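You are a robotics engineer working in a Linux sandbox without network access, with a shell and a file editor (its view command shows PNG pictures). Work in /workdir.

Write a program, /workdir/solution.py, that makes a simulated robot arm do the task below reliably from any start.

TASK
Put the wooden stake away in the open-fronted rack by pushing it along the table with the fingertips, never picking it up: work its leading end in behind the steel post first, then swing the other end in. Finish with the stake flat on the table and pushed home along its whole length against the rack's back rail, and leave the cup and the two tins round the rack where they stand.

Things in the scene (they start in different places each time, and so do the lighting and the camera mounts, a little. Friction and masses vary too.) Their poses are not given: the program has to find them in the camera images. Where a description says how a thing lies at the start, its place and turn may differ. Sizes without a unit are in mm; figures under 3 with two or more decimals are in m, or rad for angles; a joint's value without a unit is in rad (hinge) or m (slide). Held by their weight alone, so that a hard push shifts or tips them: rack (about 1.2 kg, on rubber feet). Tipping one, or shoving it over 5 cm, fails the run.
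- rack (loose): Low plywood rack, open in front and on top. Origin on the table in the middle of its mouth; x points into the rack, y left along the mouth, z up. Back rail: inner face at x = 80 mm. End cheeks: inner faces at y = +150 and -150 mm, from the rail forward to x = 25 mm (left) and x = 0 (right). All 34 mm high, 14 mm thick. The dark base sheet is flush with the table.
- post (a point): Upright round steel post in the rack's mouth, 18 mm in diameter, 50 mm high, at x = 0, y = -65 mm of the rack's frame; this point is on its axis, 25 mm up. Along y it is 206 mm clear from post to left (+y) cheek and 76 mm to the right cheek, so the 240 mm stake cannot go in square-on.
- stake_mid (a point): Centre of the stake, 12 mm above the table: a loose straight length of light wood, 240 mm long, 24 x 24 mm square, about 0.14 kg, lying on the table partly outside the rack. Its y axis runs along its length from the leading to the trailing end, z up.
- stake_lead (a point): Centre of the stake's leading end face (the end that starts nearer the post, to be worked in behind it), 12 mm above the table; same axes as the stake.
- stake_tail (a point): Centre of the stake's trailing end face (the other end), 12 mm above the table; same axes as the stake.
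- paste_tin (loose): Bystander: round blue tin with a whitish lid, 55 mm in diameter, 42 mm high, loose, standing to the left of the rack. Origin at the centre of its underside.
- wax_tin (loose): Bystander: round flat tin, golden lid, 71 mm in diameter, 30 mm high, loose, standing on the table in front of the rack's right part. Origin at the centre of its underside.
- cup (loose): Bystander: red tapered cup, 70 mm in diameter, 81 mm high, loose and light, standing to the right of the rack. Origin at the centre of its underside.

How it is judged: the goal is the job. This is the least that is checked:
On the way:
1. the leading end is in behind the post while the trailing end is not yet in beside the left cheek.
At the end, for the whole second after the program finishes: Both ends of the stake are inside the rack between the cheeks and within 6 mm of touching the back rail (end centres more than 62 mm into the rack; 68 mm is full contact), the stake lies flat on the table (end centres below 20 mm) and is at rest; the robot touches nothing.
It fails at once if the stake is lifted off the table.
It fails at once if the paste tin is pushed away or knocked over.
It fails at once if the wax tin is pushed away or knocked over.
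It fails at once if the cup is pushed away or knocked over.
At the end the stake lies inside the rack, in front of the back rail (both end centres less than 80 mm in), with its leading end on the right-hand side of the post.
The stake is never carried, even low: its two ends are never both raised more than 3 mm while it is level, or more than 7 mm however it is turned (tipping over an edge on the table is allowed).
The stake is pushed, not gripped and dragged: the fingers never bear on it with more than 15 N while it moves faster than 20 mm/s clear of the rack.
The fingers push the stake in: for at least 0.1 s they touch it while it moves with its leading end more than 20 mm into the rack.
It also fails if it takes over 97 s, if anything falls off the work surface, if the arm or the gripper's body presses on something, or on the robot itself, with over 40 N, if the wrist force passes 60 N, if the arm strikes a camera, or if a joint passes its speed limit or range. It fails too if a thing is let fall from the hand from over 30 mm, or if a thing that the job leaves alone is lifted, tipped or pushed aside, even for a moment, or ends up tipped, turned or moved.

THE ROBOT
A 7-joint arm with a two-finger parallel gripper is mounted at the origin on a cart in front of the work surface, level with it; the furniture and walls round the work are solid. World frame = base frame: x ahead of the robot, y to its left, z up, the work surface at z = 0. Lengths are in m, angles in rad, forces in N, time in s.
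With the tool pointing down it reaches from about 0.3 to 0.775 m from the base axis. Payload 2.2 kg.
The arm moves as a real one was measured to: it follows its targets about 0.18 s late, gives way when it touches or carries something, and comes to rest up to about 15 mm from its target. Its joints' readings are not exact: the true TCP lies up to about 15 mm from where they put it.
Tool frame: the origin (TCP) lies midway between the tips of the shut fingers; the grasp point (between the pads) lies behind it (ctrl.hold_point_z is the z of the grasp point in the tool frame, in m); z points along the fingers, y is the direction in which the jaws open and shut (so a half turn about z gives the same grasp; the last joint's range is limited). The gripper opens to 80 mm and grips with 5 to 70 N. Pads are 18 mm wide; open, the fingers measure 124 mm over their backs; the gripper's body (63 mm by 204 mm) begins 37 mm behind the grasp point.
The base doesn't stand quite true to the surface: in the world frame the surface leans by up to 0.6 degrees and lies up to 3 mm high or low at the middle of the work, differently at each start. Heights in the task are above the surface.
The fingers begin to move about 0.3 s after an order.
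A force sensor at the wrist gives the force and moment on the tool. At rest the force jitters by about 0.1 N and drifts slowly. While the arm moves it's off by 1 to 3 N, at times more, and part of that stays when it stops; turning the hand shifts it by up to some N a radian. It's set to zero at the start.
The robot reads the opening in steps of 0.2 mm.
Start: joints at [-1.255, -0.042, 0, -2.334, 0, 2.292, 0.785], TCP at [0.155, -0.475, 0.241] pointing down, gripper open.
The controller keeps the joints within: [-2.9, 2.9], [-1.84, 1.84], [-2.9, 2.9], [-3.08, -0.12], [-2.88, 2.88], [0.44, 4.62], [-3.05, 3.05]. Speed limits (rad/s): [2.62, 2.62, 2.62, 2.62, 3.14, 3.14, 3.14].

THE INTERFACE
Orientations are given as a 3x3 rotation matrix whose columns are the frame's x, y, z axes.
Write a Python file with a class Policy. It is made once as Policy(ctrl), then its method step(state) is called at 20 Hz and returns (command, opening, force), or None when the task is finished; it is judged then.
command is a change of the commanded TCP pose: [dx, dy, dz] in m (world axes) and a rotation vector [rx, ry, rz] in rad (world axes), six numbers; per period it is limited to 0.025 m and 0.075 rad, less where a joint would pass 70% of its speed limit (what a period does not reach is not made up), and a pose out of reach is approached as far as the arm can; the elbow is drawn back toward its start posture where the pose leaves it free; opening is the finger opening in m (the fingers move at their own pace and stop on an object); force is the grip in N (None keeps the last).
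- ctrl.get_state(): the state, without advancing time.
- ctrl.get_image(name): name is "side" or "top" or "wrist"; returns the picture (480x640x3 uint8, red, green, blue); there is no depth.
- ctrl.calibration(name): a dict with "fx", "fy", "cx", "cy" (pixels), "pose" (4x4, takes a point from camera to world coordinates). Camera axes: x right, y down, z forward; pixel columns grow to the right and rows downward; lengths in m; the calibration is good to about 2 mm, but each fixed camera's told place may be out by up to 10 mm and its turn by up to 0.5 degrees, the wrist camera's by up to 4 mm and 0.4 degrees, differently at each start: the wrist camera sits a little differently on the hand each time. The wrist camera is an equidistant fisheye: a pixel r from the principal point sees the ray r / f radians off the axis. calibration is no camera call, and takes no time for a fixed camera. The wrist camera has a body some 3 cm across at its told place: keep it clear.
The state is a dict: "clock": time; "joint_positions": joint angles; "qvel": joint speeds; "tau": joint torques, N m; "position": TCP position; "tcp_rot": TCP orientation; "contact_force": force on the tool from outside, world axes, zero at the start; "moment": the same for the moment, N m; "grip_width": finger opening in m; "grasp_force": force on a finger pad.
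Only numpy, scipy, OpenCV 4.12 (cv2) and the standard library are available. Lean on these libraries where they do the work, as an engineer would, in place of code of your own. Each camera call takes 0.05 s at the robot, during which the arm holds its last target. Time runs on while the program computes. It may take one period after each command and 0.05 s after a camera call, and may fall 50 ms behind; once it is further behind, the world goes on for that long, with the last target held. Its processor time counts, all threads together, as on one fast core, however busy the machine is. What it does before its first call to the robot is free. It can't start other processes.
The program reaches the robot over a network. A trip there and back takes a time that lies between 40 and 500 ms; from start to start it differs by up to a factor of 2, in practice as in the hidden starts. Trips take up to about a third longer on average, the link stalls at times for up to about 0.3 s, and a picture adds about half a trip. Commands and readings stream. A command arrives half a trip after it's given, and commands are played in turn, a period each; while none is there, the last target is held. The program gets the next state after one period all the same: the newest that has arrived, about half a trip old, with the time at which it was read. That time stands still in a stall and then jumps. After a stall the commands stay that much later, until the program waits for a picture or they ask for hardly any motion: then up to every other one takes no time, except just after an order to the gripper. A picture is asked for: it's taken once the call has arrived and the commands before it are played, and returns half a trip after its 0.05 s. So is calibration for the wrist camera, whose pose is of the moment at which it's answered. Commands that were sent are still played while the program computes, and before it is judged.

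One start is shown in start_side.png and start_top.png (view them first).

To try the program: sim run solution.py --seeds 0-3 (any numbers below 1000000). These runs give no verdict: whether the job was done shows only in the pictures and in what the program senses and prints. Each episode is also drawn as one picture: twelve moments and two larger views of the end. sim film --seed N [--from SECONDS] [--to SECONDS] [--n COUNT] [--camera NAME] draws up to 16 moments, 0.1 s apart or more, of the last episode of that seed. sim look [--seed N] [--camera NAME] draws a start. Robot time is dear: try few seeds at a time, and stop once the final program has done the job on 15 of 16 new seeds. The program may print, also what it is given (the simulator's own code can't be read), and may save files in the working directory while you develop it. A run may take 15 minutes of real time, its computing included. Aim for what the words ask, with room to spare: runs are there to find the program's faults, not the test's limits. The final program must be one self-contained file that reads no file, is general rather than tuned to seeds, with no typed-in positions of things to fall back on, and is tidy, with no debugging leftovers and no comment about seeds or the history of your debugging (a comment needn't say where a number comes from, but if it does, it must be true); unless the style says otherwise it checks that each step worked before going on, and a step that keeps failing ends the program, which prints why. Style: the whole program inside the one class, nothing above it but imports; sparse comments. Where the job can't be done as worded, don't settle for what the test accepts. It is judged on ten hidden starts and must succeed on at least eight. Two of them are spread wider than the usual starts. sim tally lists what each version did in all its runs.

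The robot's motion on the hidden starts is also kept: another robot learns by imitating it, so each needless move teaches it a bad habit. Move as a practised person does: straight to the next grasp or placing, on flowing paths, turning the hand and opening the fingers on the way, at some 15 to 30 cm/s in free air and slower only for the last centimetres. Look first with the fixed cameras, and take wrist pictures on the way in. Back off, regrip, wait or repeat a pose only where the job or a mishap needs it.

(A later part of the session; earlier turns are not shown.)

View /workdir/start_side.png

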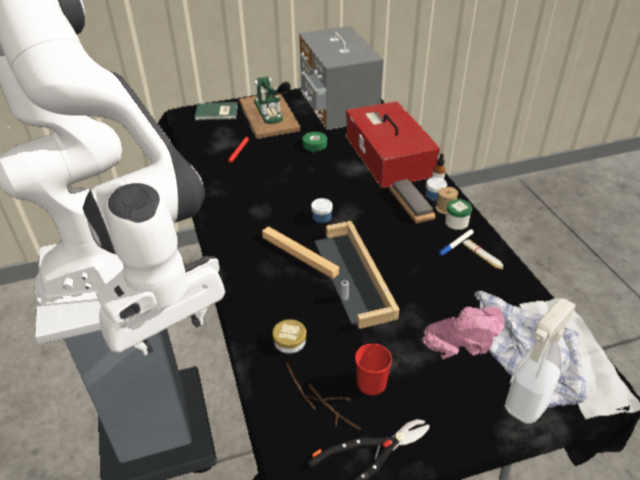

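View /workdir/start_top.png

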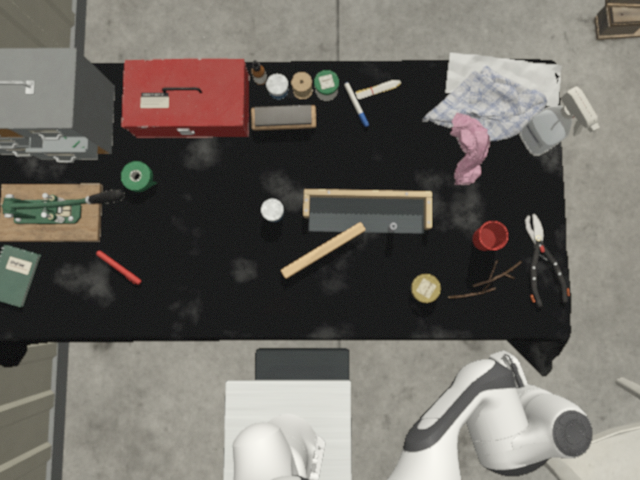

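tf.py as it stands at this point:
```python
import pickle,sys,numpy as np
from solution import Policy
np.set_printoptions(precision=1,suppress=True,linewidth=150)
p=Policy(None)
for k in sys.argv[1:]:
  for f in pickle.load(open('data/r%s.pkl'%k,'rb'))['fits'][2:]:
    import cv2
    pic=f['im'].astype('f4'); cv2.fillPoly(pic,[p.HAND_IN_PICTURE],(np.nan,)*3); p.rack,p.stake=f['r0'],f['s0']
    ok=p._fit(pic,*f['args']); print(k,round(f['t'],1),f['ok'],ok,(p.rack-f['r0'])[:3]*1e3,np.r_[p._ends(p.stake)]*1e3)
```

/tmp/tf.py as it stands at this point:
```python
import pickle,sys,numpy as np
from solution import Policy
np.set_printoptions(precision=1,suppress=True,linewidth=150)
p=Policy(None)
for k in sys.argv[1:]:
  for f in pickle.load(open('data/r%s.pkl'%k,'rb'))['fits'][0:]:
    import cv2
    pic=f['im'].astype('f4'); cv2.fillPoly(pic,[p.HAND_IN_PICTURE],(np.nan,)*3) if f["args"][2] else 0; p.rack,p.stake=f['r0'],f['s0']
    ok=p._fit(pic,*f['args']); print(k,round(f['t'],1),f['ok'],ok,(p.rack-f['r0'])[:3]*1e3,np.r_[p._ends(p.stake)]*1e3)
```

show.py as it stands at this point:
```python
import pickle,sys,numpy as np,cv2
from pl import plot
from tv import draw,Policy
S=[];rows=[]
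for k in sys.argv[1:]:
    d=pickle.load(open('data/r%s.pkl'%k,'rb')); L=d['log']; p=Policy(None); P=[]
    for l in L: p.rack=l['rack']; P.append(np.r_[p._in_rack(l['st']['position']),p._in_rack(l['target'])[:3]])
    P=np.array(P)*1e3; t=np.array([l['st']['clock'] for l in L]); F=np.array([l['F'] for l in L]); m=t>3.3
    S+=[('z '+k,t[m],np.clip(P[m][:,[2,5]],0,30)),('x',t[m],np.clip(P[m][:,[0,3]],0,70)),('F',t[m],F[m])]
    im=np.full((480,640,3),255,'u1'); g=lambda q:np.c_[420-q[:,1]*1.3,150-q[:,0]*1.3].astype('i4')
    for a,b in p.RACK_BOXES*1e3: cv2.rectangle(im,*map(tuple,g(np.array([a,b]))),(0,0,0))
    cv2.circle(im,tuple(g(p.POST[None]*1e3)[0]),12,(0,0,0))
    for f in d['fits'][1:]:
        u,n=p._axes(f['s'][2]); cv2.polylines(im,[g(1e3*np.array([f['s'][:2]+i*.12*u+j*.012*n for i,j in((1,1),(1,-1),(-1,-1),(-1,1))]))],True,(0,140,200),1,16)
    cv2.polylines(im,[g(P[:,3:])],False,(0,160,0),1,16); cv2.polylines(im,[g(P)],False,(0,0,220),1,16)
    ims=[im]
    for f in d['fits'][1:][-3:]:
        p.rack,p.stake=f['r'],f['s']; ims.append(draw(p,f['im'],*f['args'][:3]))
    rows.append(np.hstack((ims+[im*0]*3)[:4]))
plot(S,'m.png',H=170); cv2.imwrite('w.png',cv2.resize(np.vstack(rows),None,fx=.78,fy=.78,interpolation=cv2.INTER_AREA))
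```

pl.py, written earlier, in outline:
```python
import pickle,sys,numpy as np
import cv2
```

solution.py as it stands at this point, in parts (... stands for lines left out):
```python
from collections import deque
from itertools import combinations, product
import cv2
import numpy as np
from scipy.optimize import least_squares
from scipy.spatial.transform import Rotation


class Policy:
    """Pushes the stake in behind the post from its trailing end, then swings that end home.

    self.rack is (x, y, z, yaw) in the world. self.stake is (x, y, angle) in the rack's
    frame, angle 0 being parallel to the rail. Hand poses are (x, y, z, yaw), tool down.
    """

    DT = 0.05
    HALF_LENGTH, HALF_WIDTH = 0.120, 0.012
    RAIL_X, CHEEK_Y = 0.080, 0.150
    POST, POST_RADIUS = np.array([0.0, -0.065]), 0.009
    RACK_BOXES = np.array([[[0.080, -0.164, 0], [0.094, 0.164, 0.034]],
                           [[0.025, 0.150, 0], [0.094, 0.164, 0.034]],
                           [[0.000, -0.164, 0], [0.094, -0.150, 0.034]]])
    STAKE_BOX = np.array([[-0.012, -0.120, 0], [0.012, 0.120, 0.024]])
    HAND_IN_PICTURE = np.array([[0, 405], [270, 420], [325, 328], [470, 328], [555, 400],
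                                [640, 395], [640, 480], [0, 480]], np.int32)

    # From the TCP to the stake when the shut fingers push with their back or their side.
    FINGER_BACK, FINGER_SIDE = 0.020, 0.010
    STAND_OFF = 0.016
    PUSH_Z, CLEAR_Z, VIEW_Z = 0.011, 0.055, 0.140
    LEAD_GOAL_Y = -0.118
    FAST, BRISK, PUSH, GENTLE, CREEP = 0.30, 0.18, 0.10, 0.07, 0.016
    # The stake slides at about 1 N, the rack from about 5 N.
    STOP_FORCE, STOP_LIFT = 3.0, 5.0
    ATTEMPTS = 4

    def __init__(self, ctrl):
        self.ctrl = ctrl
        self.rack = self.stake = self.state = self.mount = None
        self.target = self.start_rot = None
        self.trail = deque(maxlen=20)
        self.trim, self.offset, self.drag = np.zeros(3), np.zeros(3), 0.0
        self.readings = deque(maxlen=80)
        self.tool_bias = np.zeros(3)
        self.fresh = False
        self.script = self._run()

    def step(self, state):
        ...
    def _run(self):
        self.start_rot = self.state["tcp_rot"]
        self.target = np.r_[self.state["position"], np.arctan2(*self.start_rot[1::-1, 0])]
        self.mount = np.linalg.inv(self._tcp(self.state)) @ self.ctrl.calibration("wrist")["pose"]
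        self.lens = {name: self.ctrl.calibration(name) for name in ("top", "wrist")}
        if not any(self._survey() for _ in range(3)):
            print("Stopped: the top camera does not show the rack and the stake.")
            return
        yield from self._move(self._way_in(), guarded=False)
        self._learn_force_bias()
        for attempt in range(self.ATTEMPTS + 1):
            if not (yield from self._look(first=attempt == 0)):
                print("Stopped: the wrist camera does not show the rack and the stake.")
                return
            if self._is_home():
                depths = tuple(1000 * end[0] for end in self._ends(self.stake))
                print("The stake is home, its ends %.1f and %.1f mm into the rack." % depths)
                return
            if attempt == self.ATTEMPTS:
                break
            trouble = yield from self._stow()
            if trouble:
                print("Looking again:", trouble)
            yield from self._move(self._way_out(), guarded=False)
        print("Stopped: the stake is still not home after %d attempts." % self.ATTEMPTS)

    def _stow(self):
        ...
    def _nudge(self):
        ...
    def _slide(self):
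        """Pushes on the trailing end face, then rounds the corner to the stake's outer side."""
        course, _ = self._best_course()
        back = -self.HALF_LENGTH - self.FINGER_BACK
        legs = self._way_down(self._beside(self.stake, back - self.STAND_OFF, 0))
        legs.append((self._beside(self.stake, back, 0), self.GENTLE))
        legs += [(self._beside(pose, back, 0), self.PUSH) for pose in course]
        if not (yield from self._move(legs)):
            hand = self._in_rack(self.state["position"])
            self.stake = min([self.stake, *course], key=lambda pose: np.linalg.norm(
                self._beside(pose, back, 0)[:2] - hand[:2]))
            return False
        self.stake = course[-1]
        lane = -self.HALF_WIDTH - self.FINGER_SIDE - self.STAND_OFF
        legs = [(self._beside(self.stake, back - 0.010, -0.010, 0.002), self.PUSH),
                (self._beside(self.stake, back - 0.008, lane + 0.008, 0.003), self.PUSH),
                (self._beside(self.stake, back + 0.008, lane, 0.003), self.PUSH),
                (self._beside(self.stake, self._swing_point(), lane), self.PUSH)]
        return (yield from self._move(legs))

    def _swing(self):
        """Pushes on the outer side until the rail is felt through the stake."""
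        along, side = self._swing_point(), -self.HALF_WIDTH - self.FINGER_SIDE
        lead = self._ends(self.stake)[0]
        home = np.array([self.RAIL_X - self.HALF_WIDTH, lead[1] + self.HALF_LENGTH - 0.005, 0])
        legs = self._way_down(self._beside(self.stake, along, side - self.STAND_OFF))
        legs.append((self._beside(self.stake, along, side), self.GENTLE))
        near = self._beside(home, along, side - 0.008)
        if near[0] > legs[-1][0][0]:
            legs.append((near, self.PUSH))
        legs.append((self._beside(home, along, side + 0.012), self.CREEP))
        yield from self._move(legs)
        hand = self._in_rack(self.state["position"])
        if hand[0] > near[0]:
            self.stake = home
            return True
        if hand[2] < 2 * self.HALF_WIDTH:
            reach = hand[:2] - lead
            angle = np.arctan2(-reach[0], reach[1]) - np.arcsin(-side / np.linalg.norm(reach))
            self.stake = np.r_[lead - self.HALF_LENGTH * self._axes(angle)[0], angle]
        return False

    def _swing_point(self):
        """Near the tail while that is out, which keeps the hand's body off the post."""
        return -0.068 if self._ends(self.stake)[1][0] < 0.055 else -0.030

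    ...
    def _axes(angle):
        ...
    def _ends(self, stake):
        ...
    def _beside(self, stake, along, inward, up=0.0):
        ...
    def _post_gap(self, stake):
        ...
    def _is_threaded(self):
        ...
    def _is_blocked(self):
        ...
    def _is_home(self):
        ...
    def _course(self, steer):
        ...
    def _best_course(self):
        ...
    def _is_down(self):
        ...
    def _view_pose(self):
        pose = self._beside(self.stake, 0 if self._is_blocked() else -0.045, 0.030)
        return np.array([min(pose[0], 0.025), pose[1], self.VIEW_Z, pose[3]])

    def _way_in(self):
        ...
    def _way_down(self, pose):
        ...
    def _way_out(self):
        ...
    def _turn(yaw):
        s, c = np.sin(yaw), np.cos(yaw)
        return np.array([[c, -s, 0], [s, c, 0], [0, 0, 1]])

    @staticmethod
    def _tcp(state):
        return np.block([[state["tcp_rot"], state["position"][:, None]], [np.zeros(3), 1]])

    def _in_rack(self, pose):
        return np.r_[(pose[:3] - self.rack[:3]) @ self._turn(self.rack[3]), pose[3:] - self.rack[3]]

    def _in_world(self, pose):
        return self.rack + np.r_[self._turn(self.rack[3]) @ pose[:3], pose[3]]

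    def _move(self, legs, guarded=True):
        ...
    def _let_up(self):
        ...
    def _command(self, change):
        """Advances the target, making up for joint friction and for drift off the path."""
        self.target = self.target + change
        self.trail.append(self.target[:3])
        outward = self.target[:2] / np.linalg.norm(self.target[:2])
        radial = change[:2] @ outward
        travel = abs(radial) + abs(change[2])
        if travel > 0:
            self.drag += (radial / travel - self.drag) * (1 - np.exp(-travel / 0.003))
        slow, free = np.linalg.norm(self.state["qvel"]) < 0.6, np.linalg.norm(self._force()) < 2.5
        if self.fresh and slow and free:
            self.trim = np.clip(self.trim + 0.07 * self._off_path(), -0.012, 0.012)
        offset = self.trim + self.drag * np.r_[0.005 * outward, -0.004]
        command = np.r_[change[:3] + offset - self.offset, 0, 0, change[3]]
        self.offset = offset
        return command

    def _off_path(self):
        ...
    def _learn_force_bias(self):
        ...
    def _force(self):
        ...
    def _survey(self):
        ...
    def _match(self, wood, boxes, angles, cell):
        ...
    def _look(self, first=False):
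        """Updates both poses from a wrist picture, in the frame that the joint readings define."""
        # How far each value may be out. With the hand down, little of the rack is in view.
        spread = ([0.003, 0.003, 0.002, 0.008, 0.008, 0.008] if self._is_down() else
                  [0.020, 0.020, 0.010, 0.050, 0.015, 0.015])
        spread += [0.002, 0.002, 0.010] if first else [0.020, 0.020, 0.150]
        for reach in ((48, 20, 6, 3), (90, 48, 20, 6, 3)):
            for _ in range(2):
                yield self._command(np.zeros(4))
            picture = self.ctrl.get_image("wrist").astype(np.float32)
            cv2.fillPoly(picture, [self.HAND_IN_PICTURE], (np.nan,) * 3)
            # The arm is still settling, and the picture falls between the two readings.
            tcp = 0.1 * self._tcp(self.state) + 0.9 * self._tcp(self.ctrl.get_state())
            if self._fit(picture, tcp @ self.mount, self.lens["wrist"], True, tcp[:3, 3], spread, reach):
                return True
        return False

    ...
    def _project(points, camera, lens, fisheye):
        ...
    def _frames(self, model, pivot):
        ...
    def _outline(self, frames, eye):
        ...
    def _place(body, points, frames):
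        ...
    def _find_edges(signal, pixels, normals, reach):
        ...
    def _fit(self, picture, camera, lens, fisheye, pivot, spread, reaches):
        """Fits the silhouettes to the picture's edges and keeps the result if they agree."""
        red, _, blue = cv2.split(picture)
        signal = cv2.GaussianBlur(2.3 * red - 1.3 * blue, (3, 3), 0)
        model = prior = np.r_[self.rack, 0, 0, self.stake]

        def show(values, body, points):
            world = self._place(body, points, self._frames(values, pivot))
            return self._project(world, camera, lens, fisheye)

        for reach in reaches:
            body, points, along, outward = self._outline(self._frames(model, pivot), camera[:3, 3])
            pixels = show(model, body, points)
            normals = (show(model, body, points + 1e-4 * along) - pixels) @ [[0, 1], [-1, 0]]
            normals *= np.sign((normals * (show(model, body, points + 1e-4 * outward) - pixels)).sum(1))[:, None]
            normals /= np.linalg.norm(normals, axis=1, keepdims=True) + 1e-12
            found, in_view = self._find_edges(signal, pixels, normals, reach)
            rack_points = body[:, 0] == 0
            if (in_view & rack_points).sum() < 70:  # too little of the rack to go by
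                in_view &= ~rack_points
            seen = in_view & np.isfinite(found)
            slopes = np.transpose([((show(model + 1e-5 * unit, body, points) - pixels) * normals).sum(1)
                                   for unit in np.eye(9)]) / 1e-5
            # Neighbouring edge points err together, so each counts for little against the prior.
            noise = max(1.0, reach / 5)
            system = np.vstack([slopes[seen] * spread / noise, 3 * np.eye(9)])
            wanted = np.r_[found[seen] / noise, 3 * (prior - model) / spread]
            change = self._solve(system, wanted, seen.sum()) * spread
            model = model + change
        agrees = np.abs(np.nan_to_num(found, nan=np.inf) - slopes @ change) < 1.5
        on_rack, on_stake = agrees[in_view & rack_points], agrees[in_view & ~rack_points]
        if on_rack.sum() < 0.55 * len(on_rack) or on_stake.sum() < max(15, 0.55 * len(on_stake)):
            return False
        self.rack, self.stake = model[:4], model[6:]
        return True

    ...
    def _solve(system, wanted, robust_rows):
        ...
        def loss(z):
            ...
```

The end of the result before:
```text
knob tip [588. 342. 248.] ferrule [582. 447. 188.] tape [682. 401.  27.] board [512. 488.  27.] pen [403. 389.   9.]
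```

```bash
cd /workdir; python3 - <<'E'
s=open('solution.py').read()
def rep(a,b,n=1):
    global s
    assert s.count(a)==n,a
    s=s.replace(a,b)
rep("Hand poses are (x, y, z, yaw), tool down.","Hand poses are (x, y, z, yaw).")
rep("    STAND_OFF = 0.016\n","    STAND_OFF = 0.016\n    BODY_REACH = 0.102\n")
rep('''        """Near the tail while that is out, which keeps the hand's body off the post."""
        return -0.078 if self._ends(self.stake)[1][0] < 0.055 else -0.030
''','''        """As near the stake's middle as keeps the hand's body off the post."""
        post = (self.POST - self.stake[:2]) @ self._axes(self.stake[2])[0]
        return max(post - self.POST_RADIUS - self.BODY_REACH - 0.010, -0.088)
''')
rep('''            hand = self._in_rack(self.state["position"])
            self.stake = min([self.stake, *course], key=lambda pose: np.linalg.norm(
                self._beside(pose, back, 0)[:2] - hand[:2]))
            return False
''','''            hand = self._in_rack(self.state["position"])
            if hand[2] < 0.020:
                self.stake = min([self.stake, *course], key=lambda pose: np.linalg.norm(
                    self._beside(pose, back, 0)[:2] - hand[:2]))
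            return False
''')
rep("if hand[2] < 2 * self.HALF_WIDTH:","if hand[2] < 0.020:")
rep('''    def _in_rack(self, pose):''','''    def _attitude(self, pose):
        """The hand leans back at long reach, to keep wrist and camera off things beyond the work."""
        lean = np.interp(np.linalg.norm(pose[:2]), [0.44, 0.60], [0, self.LEAN])
        return Rotation.from_euler("ZY", [pose[3], -lean])

    def _in_rack(self, pose):''')
rep("    LEAD_GOAL_Y =","    LEAN = 0.28\n    LEAD_GOAL_Y =")
rep('''        self.target = self.target + change
''','''        turn = self._attitude(self.target + change) * self._attitude(self.target).inv()
        self.target = self.target + change
''')
rep("offset - self.offset, 0, 0, change[3]]","offset - self.offset, turn.as_rotvec()]")
rep('''        self.target = np.r_[self.state["position"], np.arctan2(*self.start_rot[1::-1, 0])]
''','''        yaw = np.arctan2(self.start_rot[1, 0], self.start_rot[0, 0])
        self.target = np.r_[self.state["position"], yaw]
        self.attitude = Rotation.from_euler("Z", yaw)
''')
rep("self.target = self.start_rot = None","self.target = self.attitude = self.start_rot = None")
rep('''        turn = self._attitude(self.target + change) * self._attitude(self.target).inv()
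        self.target = self.target + change
''','''        self.target = self.target + change
        turn = (self._attitude(self.target) * self.attitude.inv()).as_rotvec()
        turn *= 0.06 / max(np.linalg.norm(turn), 0.06)
        self.attitude = Rotation.from_rotvec(turn) * self.attitude
''')
rep("turn.as_rotvec()]","turn]")
rep('''        if on_rack.sum() < 0.55 * len(on_rack) or on_stake.sum() < max(15, 0.55 * len(on_stake)):
            return False
''','''        on_ends = agrees[in_view & ~rack_points & (along[:, 1] == 0)]
        if (on_rack.sum() < 0.55 * len(on_rack) or on_stake.sum() < max(15, 0.55 * len(on_stake))
                or on_ends.sum() < 0.5 * len(on_ends) - 1):
            return False
''')
rep('''            if self._fit(picture, tcp @ self.mount, self.lens["wrist"], True, tcp[:3, 3], spread, reach):
                return True
''','''            view = picture, tcp @ self.mount, self.lens["wrist"], True, tcp[:3, 3]
            expected = self.stake
            for shift in (0,) if first else (0, -0.04, 0.04):
                self.stake = expected + np.r_[shift * self._axes(expected[2])[0], 0]
                if self._fit(*view, spread, reach):
                    return True
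            self.stake = expected
''')
open('solution.py','w').write(s)
open('/tmp/solution.py','w').write(s.replace("        if (on_rack.sum() <","        print('   ',on_ends.sum(),len(on_ends),end=' ')\n        if (on_rack.sum() <"))
E
python3 /tmp/tf.py 0 1 2 3 4 5 6 7 8 9 10 12 13 | awk '{printf "%s/%s %s:%s %s | ", $1,$2,$3,$4,$6} NR%6==0{print ""}'; echo
cat > clr.py <<'E'
import numpy as np,sys
from solution import Policy
np.set_printoptions(precision=0,suppress=True,linewidth=150)
lever=np.vstack([np.linspace([.588,.350,.243],[.582,.447,.188],12),np.linspace([.582,.447,.188],[.57,.62,.09],10)])
def box(q,lo,hi): return np.linalg.norm(np.maximum(np.maximum(lo-q,q-hi),0),axis=-1)
def run(rack,lead,a,mod):
    p=Policy(None); mod(p); p.rack=rack; p.stake=np.r_[lead-.12*p._axes(a)[0],a]; p.target=np.array([.155,-.475,.241,-1.255]); P=[]
    def mv(legs,guarded=True):
        for q,_ in legs:
            q=p._in_world(q); P.extend(np.linspace(p.target,q,2+int(np.linalg.norm((q-p.target)[:3])/.012))[1:]); p.target=q
        p.state=dict(position=p.target[:3]); return True; yield
    def look(): return True; yield
    p._move=mv;p._look=look; list(mv(p._way_in())); list(p._stow())
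    o=np.full(5,1.); post=p._in_world(np.r_[p.POST,.05,0])[:3]
    for q in P:
        if q[1]<-.25: continue
        R=p._attitude(q).as_matrix(); l=(lever-q[:3])@R
        col=np.hypot(np.maximum(np.hypot(l[:,0],l[:,1])-.046,0),np.maximum(.11-l[:,2],0)).min()-.015
        body=box(l,np.array([-.0315,-.102,.046]),np.array([.0315,.102,.125])).min()-.015
        cam=q[:3]+R@[.0707,.0247,.0906]
        o=np.minimum(o,[col,body,np.linalg.norm(lever-cam,axis=1).min()-.033,box(cam,np.array([.787,.105,0]),np.array([1,.42,.105]))-.018,
          np.linalg.norm(np.maximum(np.maximum(np.array([-.0405,-.111,.046])-(post-q[:3])@R,(post-q[:3])@R-[.0405,.111,.2]),0))])
    return o*1e3
def test(name,mod):
  for w in (1,1.35):
    rng=np.random.default_rng(1); U=lambda c,h:c+w*h*rng.uniform(-1,1); O=[]
    for i in range(150):
        rack=np.array([min(.577+w*.085*rng.uniform(-.3,1),.68),-.065+w*.14*rng.uniform(0,1),0,np.radians(U(-3,10))])
        O.append(run(rack,np.array([U(.004,.026),U(.02,.024)]),np.radians(U(33,9)),mod))
    O=np.array(O); print(name,w,'min',O.min(0),'%<3mm',(O<3).mean(0)*100,'any',round((O<3).any(1).mean()*100))
def view(al,inw,early):
    def m(p):
        def vp():
            pose=p._beside(p.stake,al,inw); return np.array([min(pose[0],.025),pose[1],p.VIEW_Z,pose[3]])
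        p._view_pose=vp
    return m
if __name__=='__main__':
    test('lean0',lambda p:setattr(p,'LEAN',0)); test('lean',lambda p:0); test('view0',view(0,.015,0)); test('view+',view(.03,.01,0))
    test('view0 lean.35',lambda p:(view(0,.015,0)(p),setattr(p,'LEAN',.35)))
E
python3 clr.py
```

```text
288/303 144:144 0.0 | 124/130 144:144 3.8 | 0/0 75:76 8.8 | 221/229 65:65 12.7 | 258/302 144:144 0.0 | 121/123 144:144 3.6 | 
0/0 75:81 8.4 | 186/216 66:66 12.3 | 266/302 144:144 0.0 | 132/148 138:144 3.0 | 0/0 70:77 7.9 | 0/0 71:78 8.4 | 
261/279 126:128 10.1 | 211/239 65:65 15.1 | 301/302 144:144 0.0 | 116/117 144:144 3.4 | 0/0 71:77 8.5 | 0/0 71:77 9.0 | 
255/265 129:129 10.5 | 204/224 66:66 15.7 | 300/306 144:144 0.0 | 121/141 143:144 3.4 | 0/0 39:39 7.5 | 0/0 70:75 11.2 | 
0/0 70:76 11.6 | 216/283 128:128 13.1 | 177/224 65:65 17.8 | 286/304 144:144 0.0 | 143/145 139:144 3.6 | 0/0 32:35 7.6 | 
0/0 70:76 11.6 | 0/0 70:76 11.9 | 255/288 135:135 13.4 | 208/228 66:66 18.4 | 294/302 144:144 0.0 | 133/144 143:144 3.1 | 
0/0 75:81 8.1 | 185/221 66:66 11.9 | 245/299 144:144 0.0 | 130/131 143:144 3.6 | 0/0 75:81 8.4 | 184/217 66:66 12.3 | 
296/302 144:144 0.0 | 136/144 138:144 3.1 | 0/0 42:43 7.1 | 0/0 73:80 10.9 | 187/225 66:66 14.7 | 266/301 144:144 0.0 | 
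139/155 143:144 3.5 | 0/0 73:80 8.2 | 199/212 66:66 12.1 | 287/302 144:144 0.0 | 108/109 144:144 3.5 | 0/0 80:86 8.6 | 
233/285 136:136 10.2 | 0/0 82:87 14.1 | 195/218 69:75 17.4 | 203/231 72:72 21.1 | 300/306 144:144 0.0 | 112/124 142:144 3.5 | 
171/187 142:144 8.1 | 0/0 45:47 12.5 | 19/37 79:83 15.8 | 19/38 80:84 16.1 | 265/291 133:133 17.6 | 196/217 70:72 21.8 | 
224/301 144:144 0.0 | 121/122 142:144 3.8 | 192/203 143:144 6.4 | 239/252 95:144 8.8 | 218/226 104:144 12.4 | 211/220 106:144 15.8 | 

Traceback (most recent call last):
  File "<stdin>", line 8, in <module>
  File "<stdin>", line 4, in rep
AssertionError:         """Near the tail while that is out, which keeps the hand's body off the post."""
        return -0.078 if self._ends(self.stake)[1][0] < 0.055 else -0.030

Traceback (most recent call last):
  File "/workdir/clr.py", line 38, in <module>
    test('lean0',lambda p:setattr(p,'LEAN',0)); test('lean',lambda p:0); test('view0',view(0,.015,0)); test('view+',view(.03,.01,0))
    ~~~~^^^^^^^^^^^^^^^^^^^^^^^^^^^^^^^^^^^^^^
  File "/workdir/clr.py", line 29, in test
    O.append(run(rack,np.array([U(.004,.026),U(.02,.024)]),np.radians(U(33,9)),mod))
             ~~~^^^^^^^^^^^^^^^^^^^^^^^^^^^^^^^^^^^^^^^^^^^^^^^^^^^^^^^^^^^^^^^^^^^
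  File "/workdir/clr.py", line 17, in run
    R=p._attitude(q).as_matrix(); l=(lever-q[:3])@R
      ^^^^^^^^^^^
AttributeError: 'Policy' object has no attribute '_attitude'
```

```bash
cd /workdir; python3 - <<'E'
s=open('solution.py').read()
def rep(a,b,n=1):
    global s
    assert s.count(a)==n,a
    s=s.replace(a,b)
rep("Hand poses are (x, y, z, yaw), tool down.","Hand poses are (x, y, z, yaw).")
rep("    STAND_OFF = 0.016\n","    STAND_OFF = 0.016\n    BODY_REACH = 0.102\n")
rep('''        """Near the tail while that is out, which keeps the hand's body off the post."""
        return -0.068 if self._ends(self.stake)[1][0] < 0.055 else -0.030
''','''        """As near the stake's middle as keeps the hand's body off the post."""
        post = (self.POST - self.stake[:2]) @ self._axes(self.stake[2])[0]
        return max(post - self.POST_RADIUS - self.BODY_REACH - 0.010, -0.088)
''')
rep('''            self.stake = min([self.stake, *course], key=lambda pose: np.linalg.norm(
                self._beside(pose, back, 0)[:2] - hand[:2]))
''','''            if hand[2] < 0.020:
                self.stake = min([self.stake, *course], key=lambda pose: np.linalg.norm(
                    self._beside(pose, back, 0)[:2] - hand[:2]))
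''')
rep("if hand[2] < 2 * self.HALF_WIDTH:","if hand[2] < 0.020:")
rep('''    def _in_rack(self, pose):''','''    def _attitude(self, pose):
        """The hand leans back at long reach, to keep wrist and camera off things beyond the work."""
        lean = np.interp(np.linalg.norm(pose[:2]), [0.44, 0.60], [0, self.LEAN])
        return Rotation.from_euler("ZY", [pose[3], -lean])

    def _in_rack(self, pose):''')
rep("    LEAD_GOAL_Y =","    LEAN = 0.28\n    LEAD_GOAL_Y =")
rep('''        self.target = self.target + change
''','''        self.target = self.target + change
        turn = (self._attitude(self.target) * self.attitude.inv()).as_rotvec()
        turn *= 0.06 / max(np.linalg.norm(turn), 0.06)
        self.attitude = Rotation.from_rotvec(turn) * self.attitude
''')
rep("offset - self.offset, 0, 0, change[3]]","offset - self.offset, turn]")
rep('''        self.target = np.r_[self.state["position"], np.arctan2(*self.start_rot[1::-1, 0])]
''','''        yaw = np.arctan2(self.start_rot[1, 0], self.start_rot[0, 0])
        self.target = np.r_[self.state["position"], yaw]
        self.attitude = Rotation.from_rotvec([0, 0, yaw])
''')
rep("self.target = self.start_rot = None","self.target = self.attitude = self.start_rot = None")
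rep('''        if on_rack.sum() < 0.55 * len(on_rack) or on_stake.sum() < max(15, 0.55 * len(on_stake)):
            return False
''','''        on_ends = agrees[in_view & ~rack_points & (along[:, 1] == 0)]
        if (on_rack.sum() < 0.55 * len(on_rack) or on_stake.sum() < max(15, 0.55 * len(on_stake))
                or on_ends.sum() < 0.5 * len(on_ends) - 1):
            return False
''')
rep('''            if self._fit(picture, tcp @ self.mount, self.lens["wrist"], True, tcp[:3, 3], spread, reach):
                return True
''','''            view = picture, tcp @ self.mount, self.lens["wrist"], True, tcp[:3, 3]
            expected = self.stake
            for shift in (0,) if first else (0, -0.04, 0.04):
                self.stake = expected + np.r_[shift * self._axes(expected[2])[0], 0]
                if self._fit(*view, spread, reach):
                    return True
            self.stake = expected
''')
open('solution.py','w').write(s)
open('/tmp/solution.py','w').write(s.replace("        if (on_rack.sum() <","        print('   ',on_ends.sum(),len(on_ends),end=' ')\n        if (on_rack.sum() <"))
E
python3 /tmp/tf.py 0 1 2 3 4 5 6 7 8 9 10 12 13 | awk '{printf "%s/%s %s:%s %s | ", $1,$2,$3,$4,$6} NR%6==0{print ""}'; echo; python3 clr.py
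```

```text
24/24 0:0.0 True | 24/24 0:3.8 True | 11/12 0:8.8 True | 6/6 0:12.7 True | 24/24 1:0.0 True | 24/24 1:3.6 True | 
6/12 1:8.4 True | 6/6 1:12.3 True | 24/24 2:0.0 True | 18/24 2:3.0 True | 6/12 2:7.9 True | 6/12 2:8.4 True | 
12/12 2:10.1 True | 6/6 2:15.1 True | 24/24 3:0.0 True | 24/24 3:3.4 True | 6/12 3:8.5 True | 6/12 3:9.0 True | 
12/12 3:10.5 True | 6/6 3:15.7 True | 24/24 4:0.0 True | 23/24 4:3.4 True | 4/4 4:7.5 True | 7/12 4:11.2 True | 
6/12 4:11.6 True | 12/12 4:13.1 True | 6/6 4:17.8 True | 24/24 5:0.0 True | 19/24 5:3.6 True | 2/2 5:7.6 True | 
6/12 5:11.6 True | 6/12 5:11.9 True | 18/18 5:13.4 True | 6/6 5:18.4 True | 24/24 6:0.0 True | 23/24 6:3.1 True | 
6/12 6:8.1 True | 6/6 6:11.9 True | 24/24 7:0.0 True | 23/24 7:3.6 True | 6/12 7:8.4 True | 6/6 7:12.3 True | 
24/24 8:0.0 True | 18/24 8:3.1 True | 5/5 8:7.1 True | 6/12 8:10.9 True | 6/6 8:14.7 True | 24/24 9:0.0 True | 
23/24 9:3.5 True | 6/12 9:8.2 True | 6/6 9:12.1 True | 24/24 10:0.0 True | 24/24 10:3.5 True | 6/12 10:8.6 True | 
17/17 10:10.2 True | 7/12 10:14.1 True | 9/15 10:17.4 True | 12/12 10:21.1 True | 24/24 12:0.0 True | 22/24 12:3.5 True | 
22/24 12:8.1 True | 8/10 12:12.5 True | 8/12 12:15.8 True | 8/12 12:16.1 True | 15/15 12:17.6 True | 10/12 12:21.8 True | 
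24/24 13:0.0 True | 22/24 13:3.8 True | 23/24 13:6.4 True | 1/24 13:8.8 False | 0/24 13:12.4 False | 1/24 13:15.8 False | 

lean0 1 min [-15. -15.  -6. -18.  11.] %<3mm [ 8. 10.  1. 15.  0.] any 23
lean0 1.35 min [-15. -15. -30. -18.  11.] %<3mm [23. 23.  7. 31.  0.] any 44
lean 1 min [ -5. -15.  -8.  -4.   9.] %<3mm [1. 2. 2. 1. 0.] any 5
lean 1.35 min [-15. -15. -23.  -5.  10.] %<3mm [11. 14. 12. 11.  0.] any 27
view0 1 min [ 3. -5.  8. -4.  9.] %<3mm [1. 1. 0. 1. 0.] any 3
view0 1.35 min [-15. -15. -17.  -5.  10.] %<3mm [ 8.  9.  5. 11.  0.] any 21
view+ 1 min [ 5.  2. 16. -4.  9.] %<3mm [0. 1. 0. 1. 0.] any 2
view+ 1.35 min [-15. -15. -17.  -5.  10.] %<3mm [ 8.  7.  4. 11.  0.] any 19
view0 lean.35 1 min [14.  2.  9.  3.  9.] %<3mm [0. 1. 0. 0. 0.] any 1
view0 lean.35 1.35 min [-15. -15. -19.  -3.  10.] %<3mm [6. 7. 5. 5. 0.] any 15
```

```bash
cd /workdir; python3 - <<'E'
s=open('solution.py').read()
def rep(a,b,n=1):
    global s
    assert s.count(a)==n,a
    s=s.replace(a,b)
rep("LEAN = 0.28","MAX_LEAN = 0.35")
rep('''    def _attitude(self, pose):
        """The hand leans back at long reach, to keep wrist and camera off things beyond the work."""
        lean = np.interp(np.linalg.norm(pose[:2]), [0.44, 0.60], [0, self.LEAN])
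        return Rotation.from_euler("ZY", [pose[3], -lean])
''','''    def _lean(self, pose):
        """The hand leans back at long reach, keeping wrist and camera off things beyond the work."""
        return np.interp(np.linalg.norm(pose[:2]), [0.44, 0.62], [0, self.MAX_LEAN])

    def _attitude(self, pose):
        return Rotation.from_euler("ZY", [pose[3], -self._lean(pose)])
''')
rep('''        pose = self._beside(self.stake, 0 if self._is_blocked() else -0.045, 0.030)
''','''        lean = self._lean(self._in_world(self._beside(self.stake, 0, 0)))
        pose = self._beside(self.stake, -0.005, 0.025 - self.VIEW_Z * np.tan(lean))
''')
rep("on_ends.sum() < 0.5 * len(on_ends) - 1","on_ends.sum() < 0.25 * len(on_ends)")
open('solution.py','w').write(s)
E
python3 -c "
from clr import *
test('now',lambda p:0)"; cat solution.py devtail.py > dev.py; sim run dev.py --seeds 1005,13,35; python3 show.py 14 15 16
```

View /workdir/w.png

View /workdir/m.png

```text
now 1 min [20. 31. 15.  3.  9.] %<3mm [0. 0. 0. 0. 0.] any 0
now 1.35 min [-15. -15. -18.  -3.  10.] %<3mm [3. 2. 3. 5. 0.] any 9
seed 1005: ran (13.92 s)
  peaks (forces smoothed over 0.04 s; joint_speed as a share of its limit): {'wrist_N': 4.24, 'joint_speed': 0.24}
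  printed:
    0.0 True rack [656.5, 58.0, 0.1, 0.6] pred [17.4, 39.4, -113.4, 240.6, 33.0] seen [18.9, 38.8, -109.8, 241.3, 32.4] gap 51
    3.5 True rack [675.9, 66.2, 9.2, 0.1] pred [18.9, 38.8, -109.8, 241.3, 32.4] seen [17.0, 37.7, -111.3, 240.5, 32.3] gap 48
    8.9 True rack [675.8, 66.3, 7.8, 0.1] pred [69.0, -121.2, -27.5, 98.6, 23.7] seen [65.1, -118.2, -29.2, 102.5, 23.1] gap 18
    12.4 True rack [671.4, 67.5, 12.1, -0.2] pred [68.0, -123.2, 68.0, 116.8, 0.0] seen [68.0, -122.4, 68.2, 117.6, -0.0] gap 47
    The stake is home, its ends 68.0 and 68.2 mm into the rack.
    log 14
seed 13: ran (17.12 s)
  peaks (forces smoothed over 0.04 s; joint_speed as a share of its limit): {'wrist_N': 5.91, 'joint_speed': 0.23}
  printed:
    0.0 True rack [633.9, 46.7, 0.2, -6.6] pred [-21.9, 27.7, -119.6, 247.0, 24.0] seen [-20.8, 30.6, -118.5, 249.8, 24.0] gap -1
    3.5 True rack [630.7, 36.5, 8.1, -7.2] pred [-20.8, 30.6, -118.5, 249.8, 24.0] seen [-21.5, 28.8, -118.8, 248.2, 23.9] gap -3
    7.4 True rack [630.7, 36.5, 7.8, -7.2] pred [-0.6, 39.3, -118.8, 248.2, 29.5] seen [-1.8, 38.7, -114.4, 250.6, 28.0] gap 26
    11.4 True rack [630.6, 36.4, 7.0, -7.2] pred [69.2, -120.3, -33.2, 96.7, 25.2] seen [65.8, -123.3, -32.9, 95.4, 24.3] gap 15
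    15.5 True rack [626.3, 39.6, 9.4, -7.3] pred [68.0, -128.3, 68.0, 111.7, 0.0] seen [68.1, -127.2, 68.0, 112.8, 0.0] gap 47
    The stake is home, its ends 68.1 and 68.0 mm into the rack.
    log 15
seed 35: ran (17.42 s)
  peaks (forces smoothed over 0.04 s; joint_speed as a share of its limit): {'wrist_N': 4.41, 'joint_speed': 0.23}
  printed:
    0.0 True rack [532.5, 41.5, 0.2, 6.5] pred [5.6, 6.6, -145.5, 193.1, 39.0] seen [7.0, 9.9, -145.8, 195.0, 39.5] gap 32
    3.2 True rack [538.4, 36.2, 2.0, 6.0] pred [7.0, 9.9, -145.8, 195.0, 39.5] seen [7.3, 8.4, -146.5, 192.6, 39.8] gap 32
    8.2 True rack [538.4, 36.2, 1.5, 6.0] pred [69.7, -118.0, -50.0, 90.0, 29.9] seen [66.5, -114.8, -52.4, 93.6, 29.7] gap 12
    Looking again: the swing was stopped short of the rail.
    11.6 True rack [535.1, 39.1, 5.9, 6.0] pred [66.5, -114.8, 56.6, 125.0, 2.3] seen [61.7, -120.0, 58.4, 120.0, 0.8] gap 40
    15.8 True rack [535.6, 39.6, 3.8, 5.9] pred [68.0, -125.0, 68.0, 115.0, 0.0] seen [68.1, -121.3, 68.2, 118.7, -0.0] gap 47
    The stake is home, its ends 68.1 and 68.2 mm into the rack.
    log 16
seed 13 drawn, picture: /workdir/pics/film_29_13.png
seed 35 drawn, picture: /workdir/pics/film_29_35.png
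seed 1005 drawn, picture: /workdir/pics/film_29_1005.png
3 run
```

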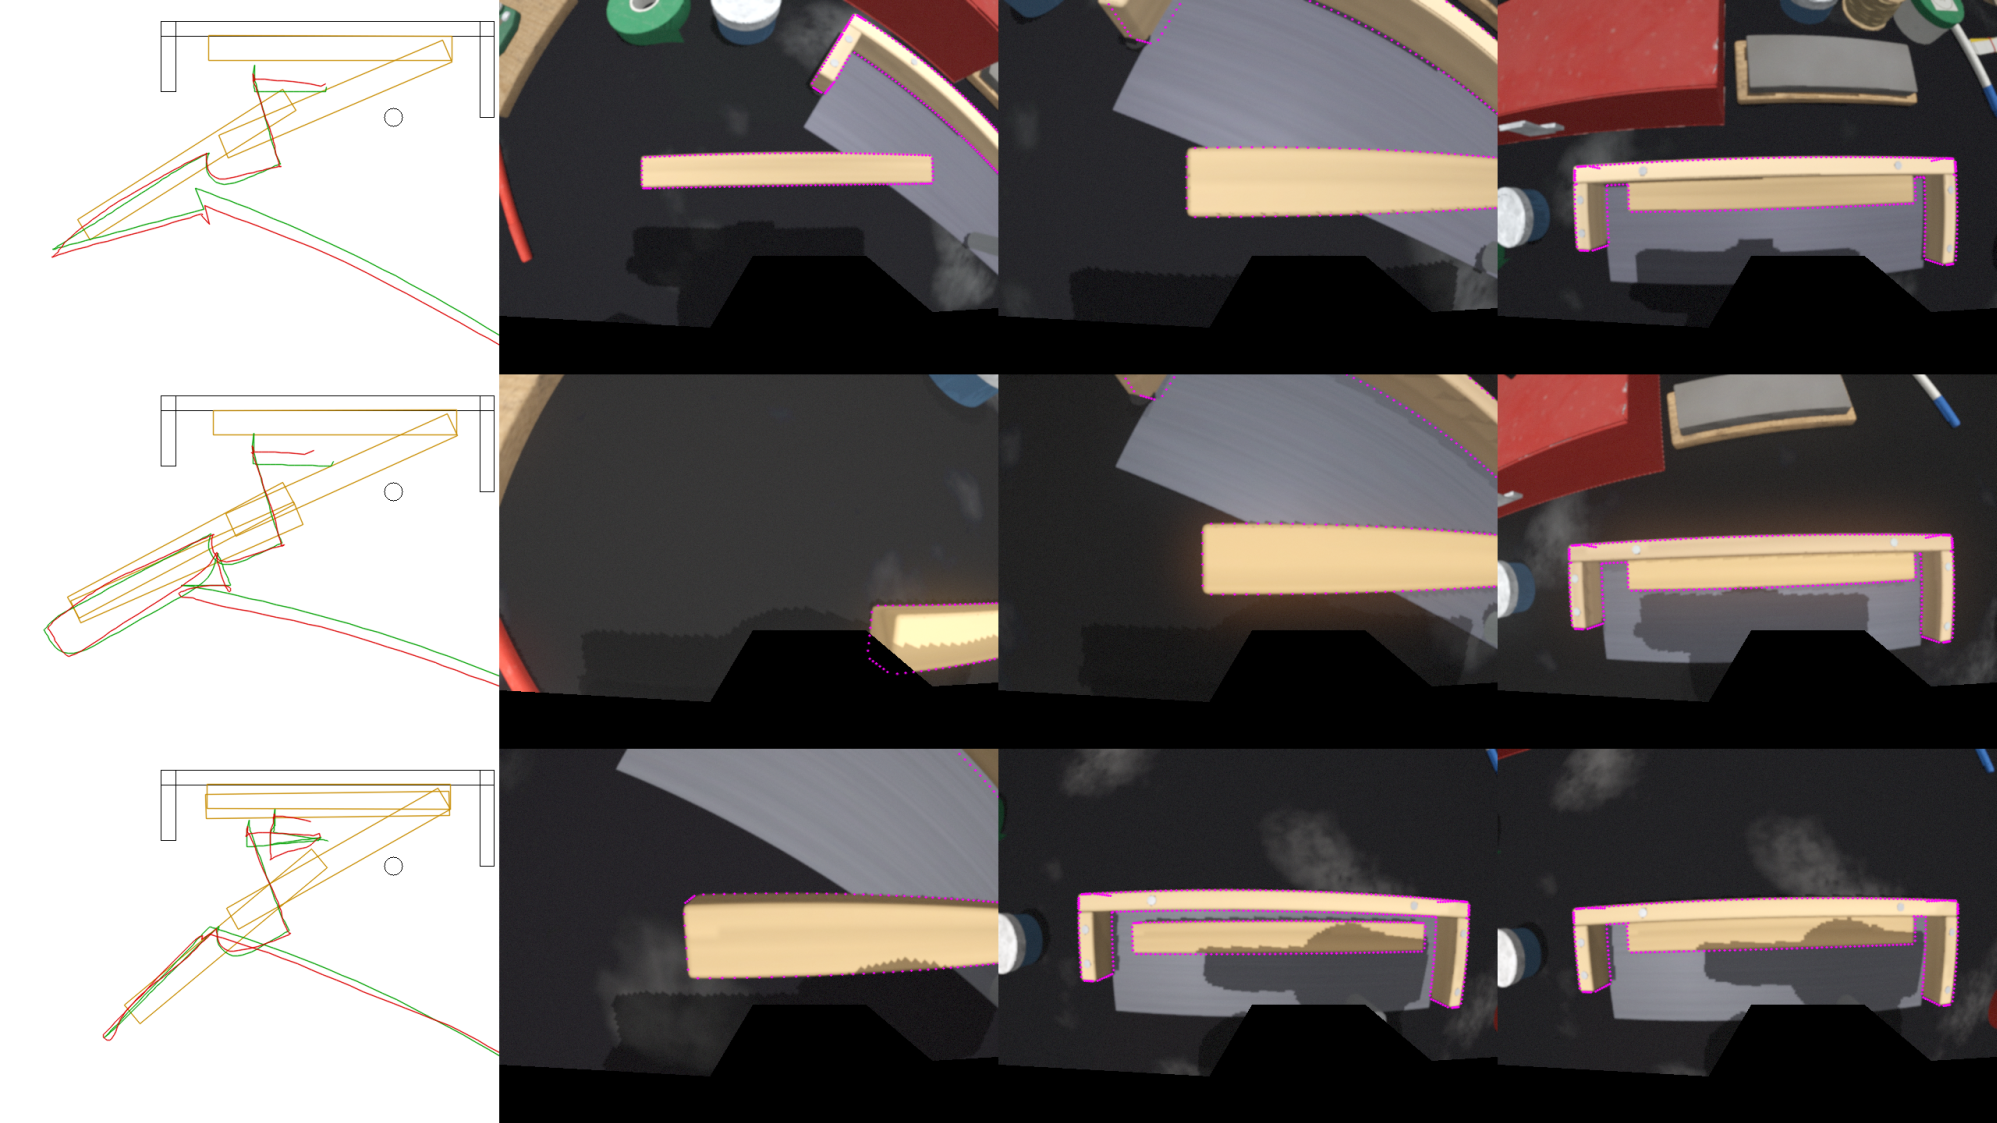

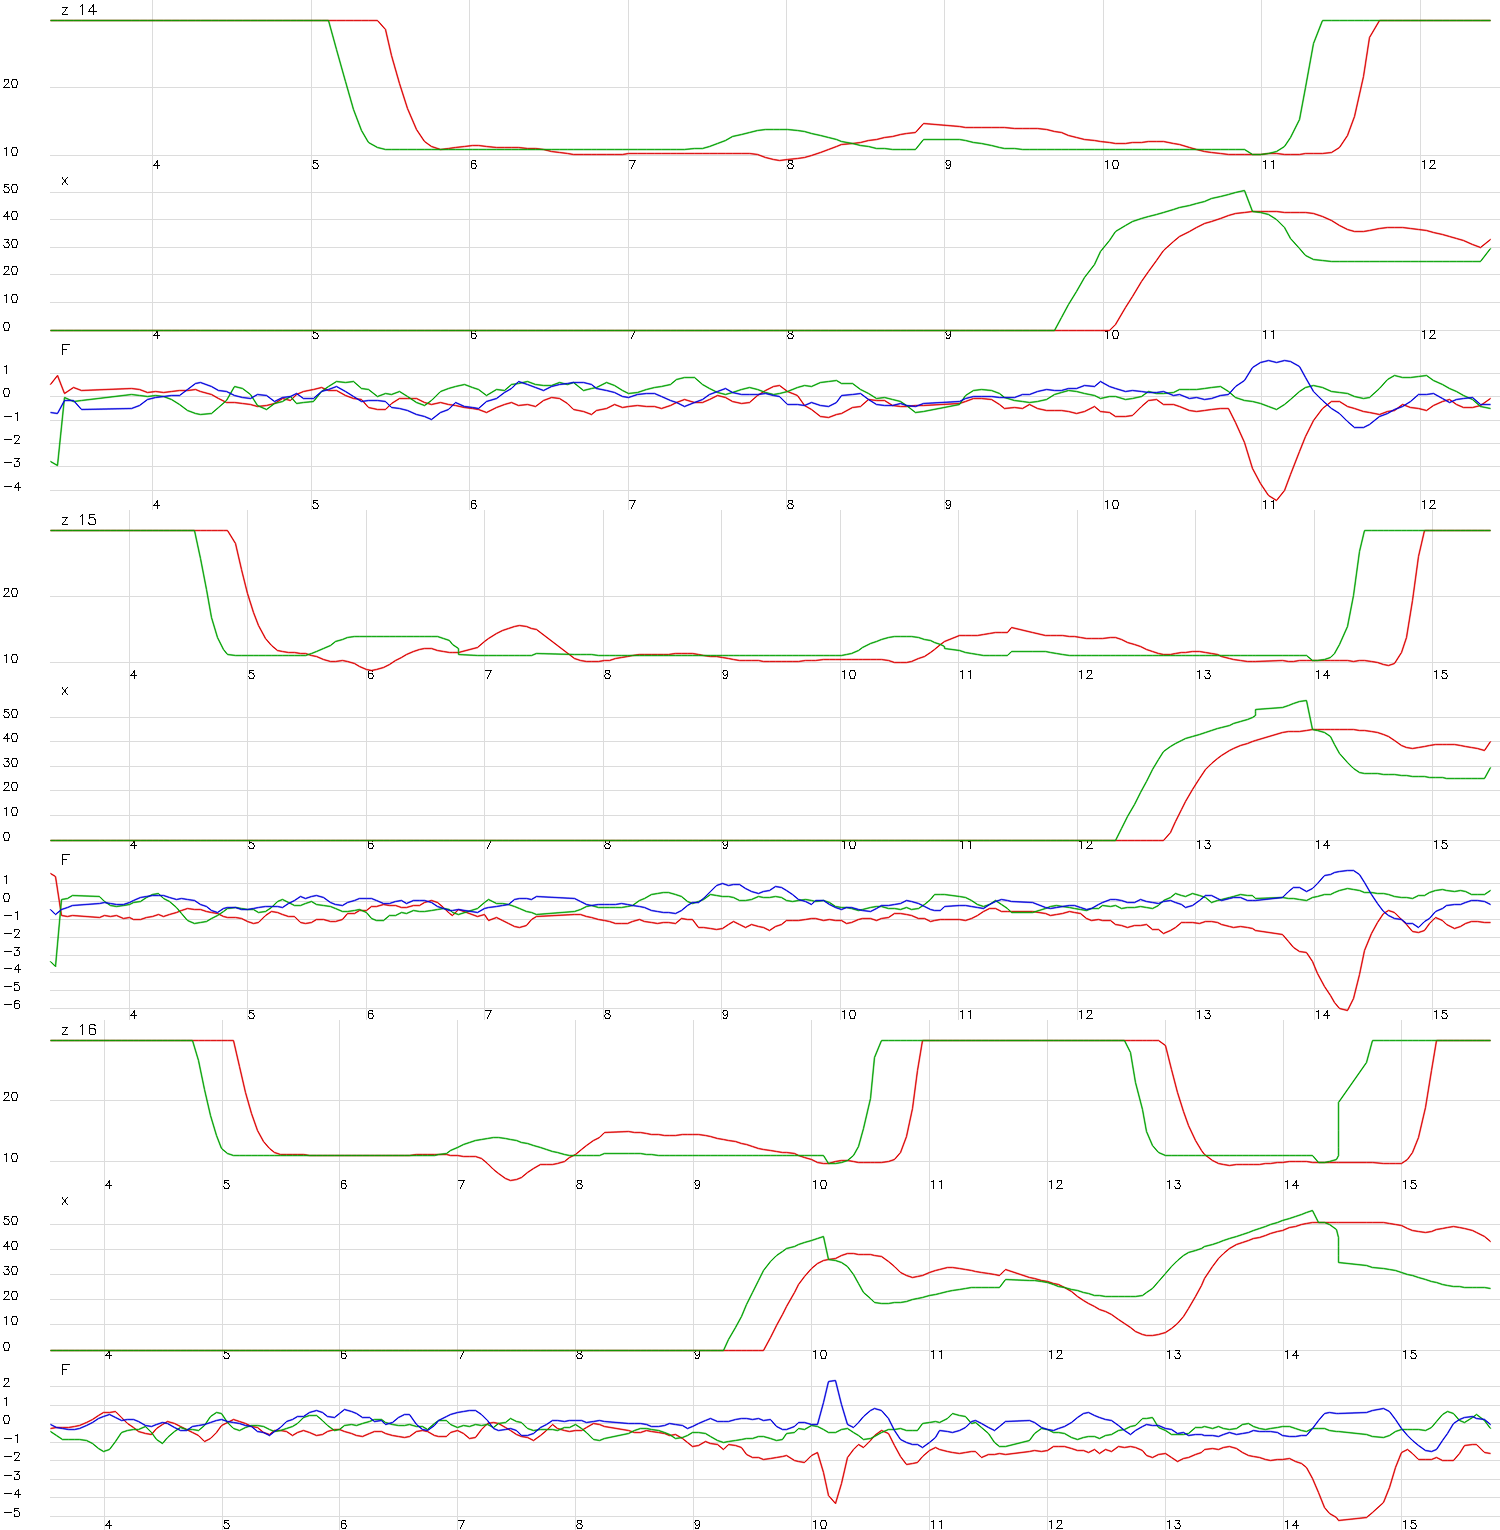

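```bash
cd /workdir; python3 - <<'E'
import pickle,numpy as np
from pl import plot
np.set_printoptions(precision=1,suppress=True,linewidth=150)
S=[]
for k in (14,15,16):
    d=pickle.load(open('data/r%d.pkl'%k,'rb')); L=d['log']; t=np.array([l['st']['clock'] for l in L]); R=np.array([l['st']['tcp_rot'] for l in L]); F=np.array([l['st']['contact_force'] for l in L])
    A=R-R[0]; n=(t<d['fits'][1]['t']).sum(); b=np.linalg.lstsq(A[:n].reshape(-1,3),F[:n].ravel())[0]; print(b); G=F-A@b; S.append((str(k),t,G))
for l,g in zip(L,G):
    if 9.9<l['st']['clock']<10.35: print(round(l['st']['clock'],2),g,l['st']['moment']*10,l['st']['position']*1e3,l['st']['tau'],l['st']['grasp_force'])
plot(S,'m.png')
E
sim tally | tail -4
```

View /workdir/m.png

```text
[-1.9  1.1  1.3]
[-1.3  3.1 -5.5]
[ 2.3  0.4 -3.8]
9.94 [-1.  -0.2  0.2] [0.3 3.5 0.3] [559.4 115.6  12.3] [ -0.4 -36.9  -1.2  14.2   1.1   3.1   0.4] 0.11429381818743423
10.0 [-0.3  0.3 -0.4] [0.6 3.8 0.4] [562.3 117.5  11.9] [ -0.6 -37.2  -1.5  14.3   1.1   3.2   0.5] 0.11650560292764567
10.05 [-0.6 -0.1  0.3] [0.1 4.4 0.4] [564.1 118.6  11.5] [ -0.6 -37.4  -1.6  14.4   1.1   3.2   0.5] 0.3611503187130438
10.1 [-4.1 -0.7  3.9] [-0.8  9.6  0.4] [565.3 119.1  11.2] [ -0.3 -37.3  -1.5  14.9   0.9   3.3   0.5] 2.133941766442149
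10.14 [-4.  -0.2  3.1] [0.5 9.3 0.7] [565.7 119.1  11.3] [ -0.2 -37.1  -1.7  15.4   0.8   3.4   0.5] 1.7235817194159608
10.2 [-1.8 -0.1  0.5] [0.9 5.5 0.5] [566.3 119.1  11.6] [ -0.1 -37.   -1.7  15.2   0.7   3.3   0.5] 0.41194671706762165
10.25 [-1.  -0.2 -0.1] [0.8 4.4 0.4] [567.3 118.9  11.8] [ -0.  -37.1  -1.5  14.9   0.6   3.3   0.5] 0.1075727971992535
10.3 [ 0.2 -0.1 -0.1] [1.  2.5 0.7] [568.4 118.7  11.8] [  0.6 -37.9  -1.1  13.4   0.5   3.1   0.5] 0.06665273915132275
version 9, solution.py: 8 runs, on seeds 1000-1007; peak wrist force 19 N, highest fall 0 mm, largest shift of a thing to be left alone 0 mm
version 10, dev.py: 1 runs, on seeds 1005; peak wrist force 19 N, highest fall 0 mm, largest shift of a thing to be left alone 0 mm
version 11, dev.py: 3 runs, on seeds 13,35,1005; peak wrist force 6 N, highest fall 0 mm, largest shift of a thing to be left alone 0 mm
The program as it stands hasn't run.
```

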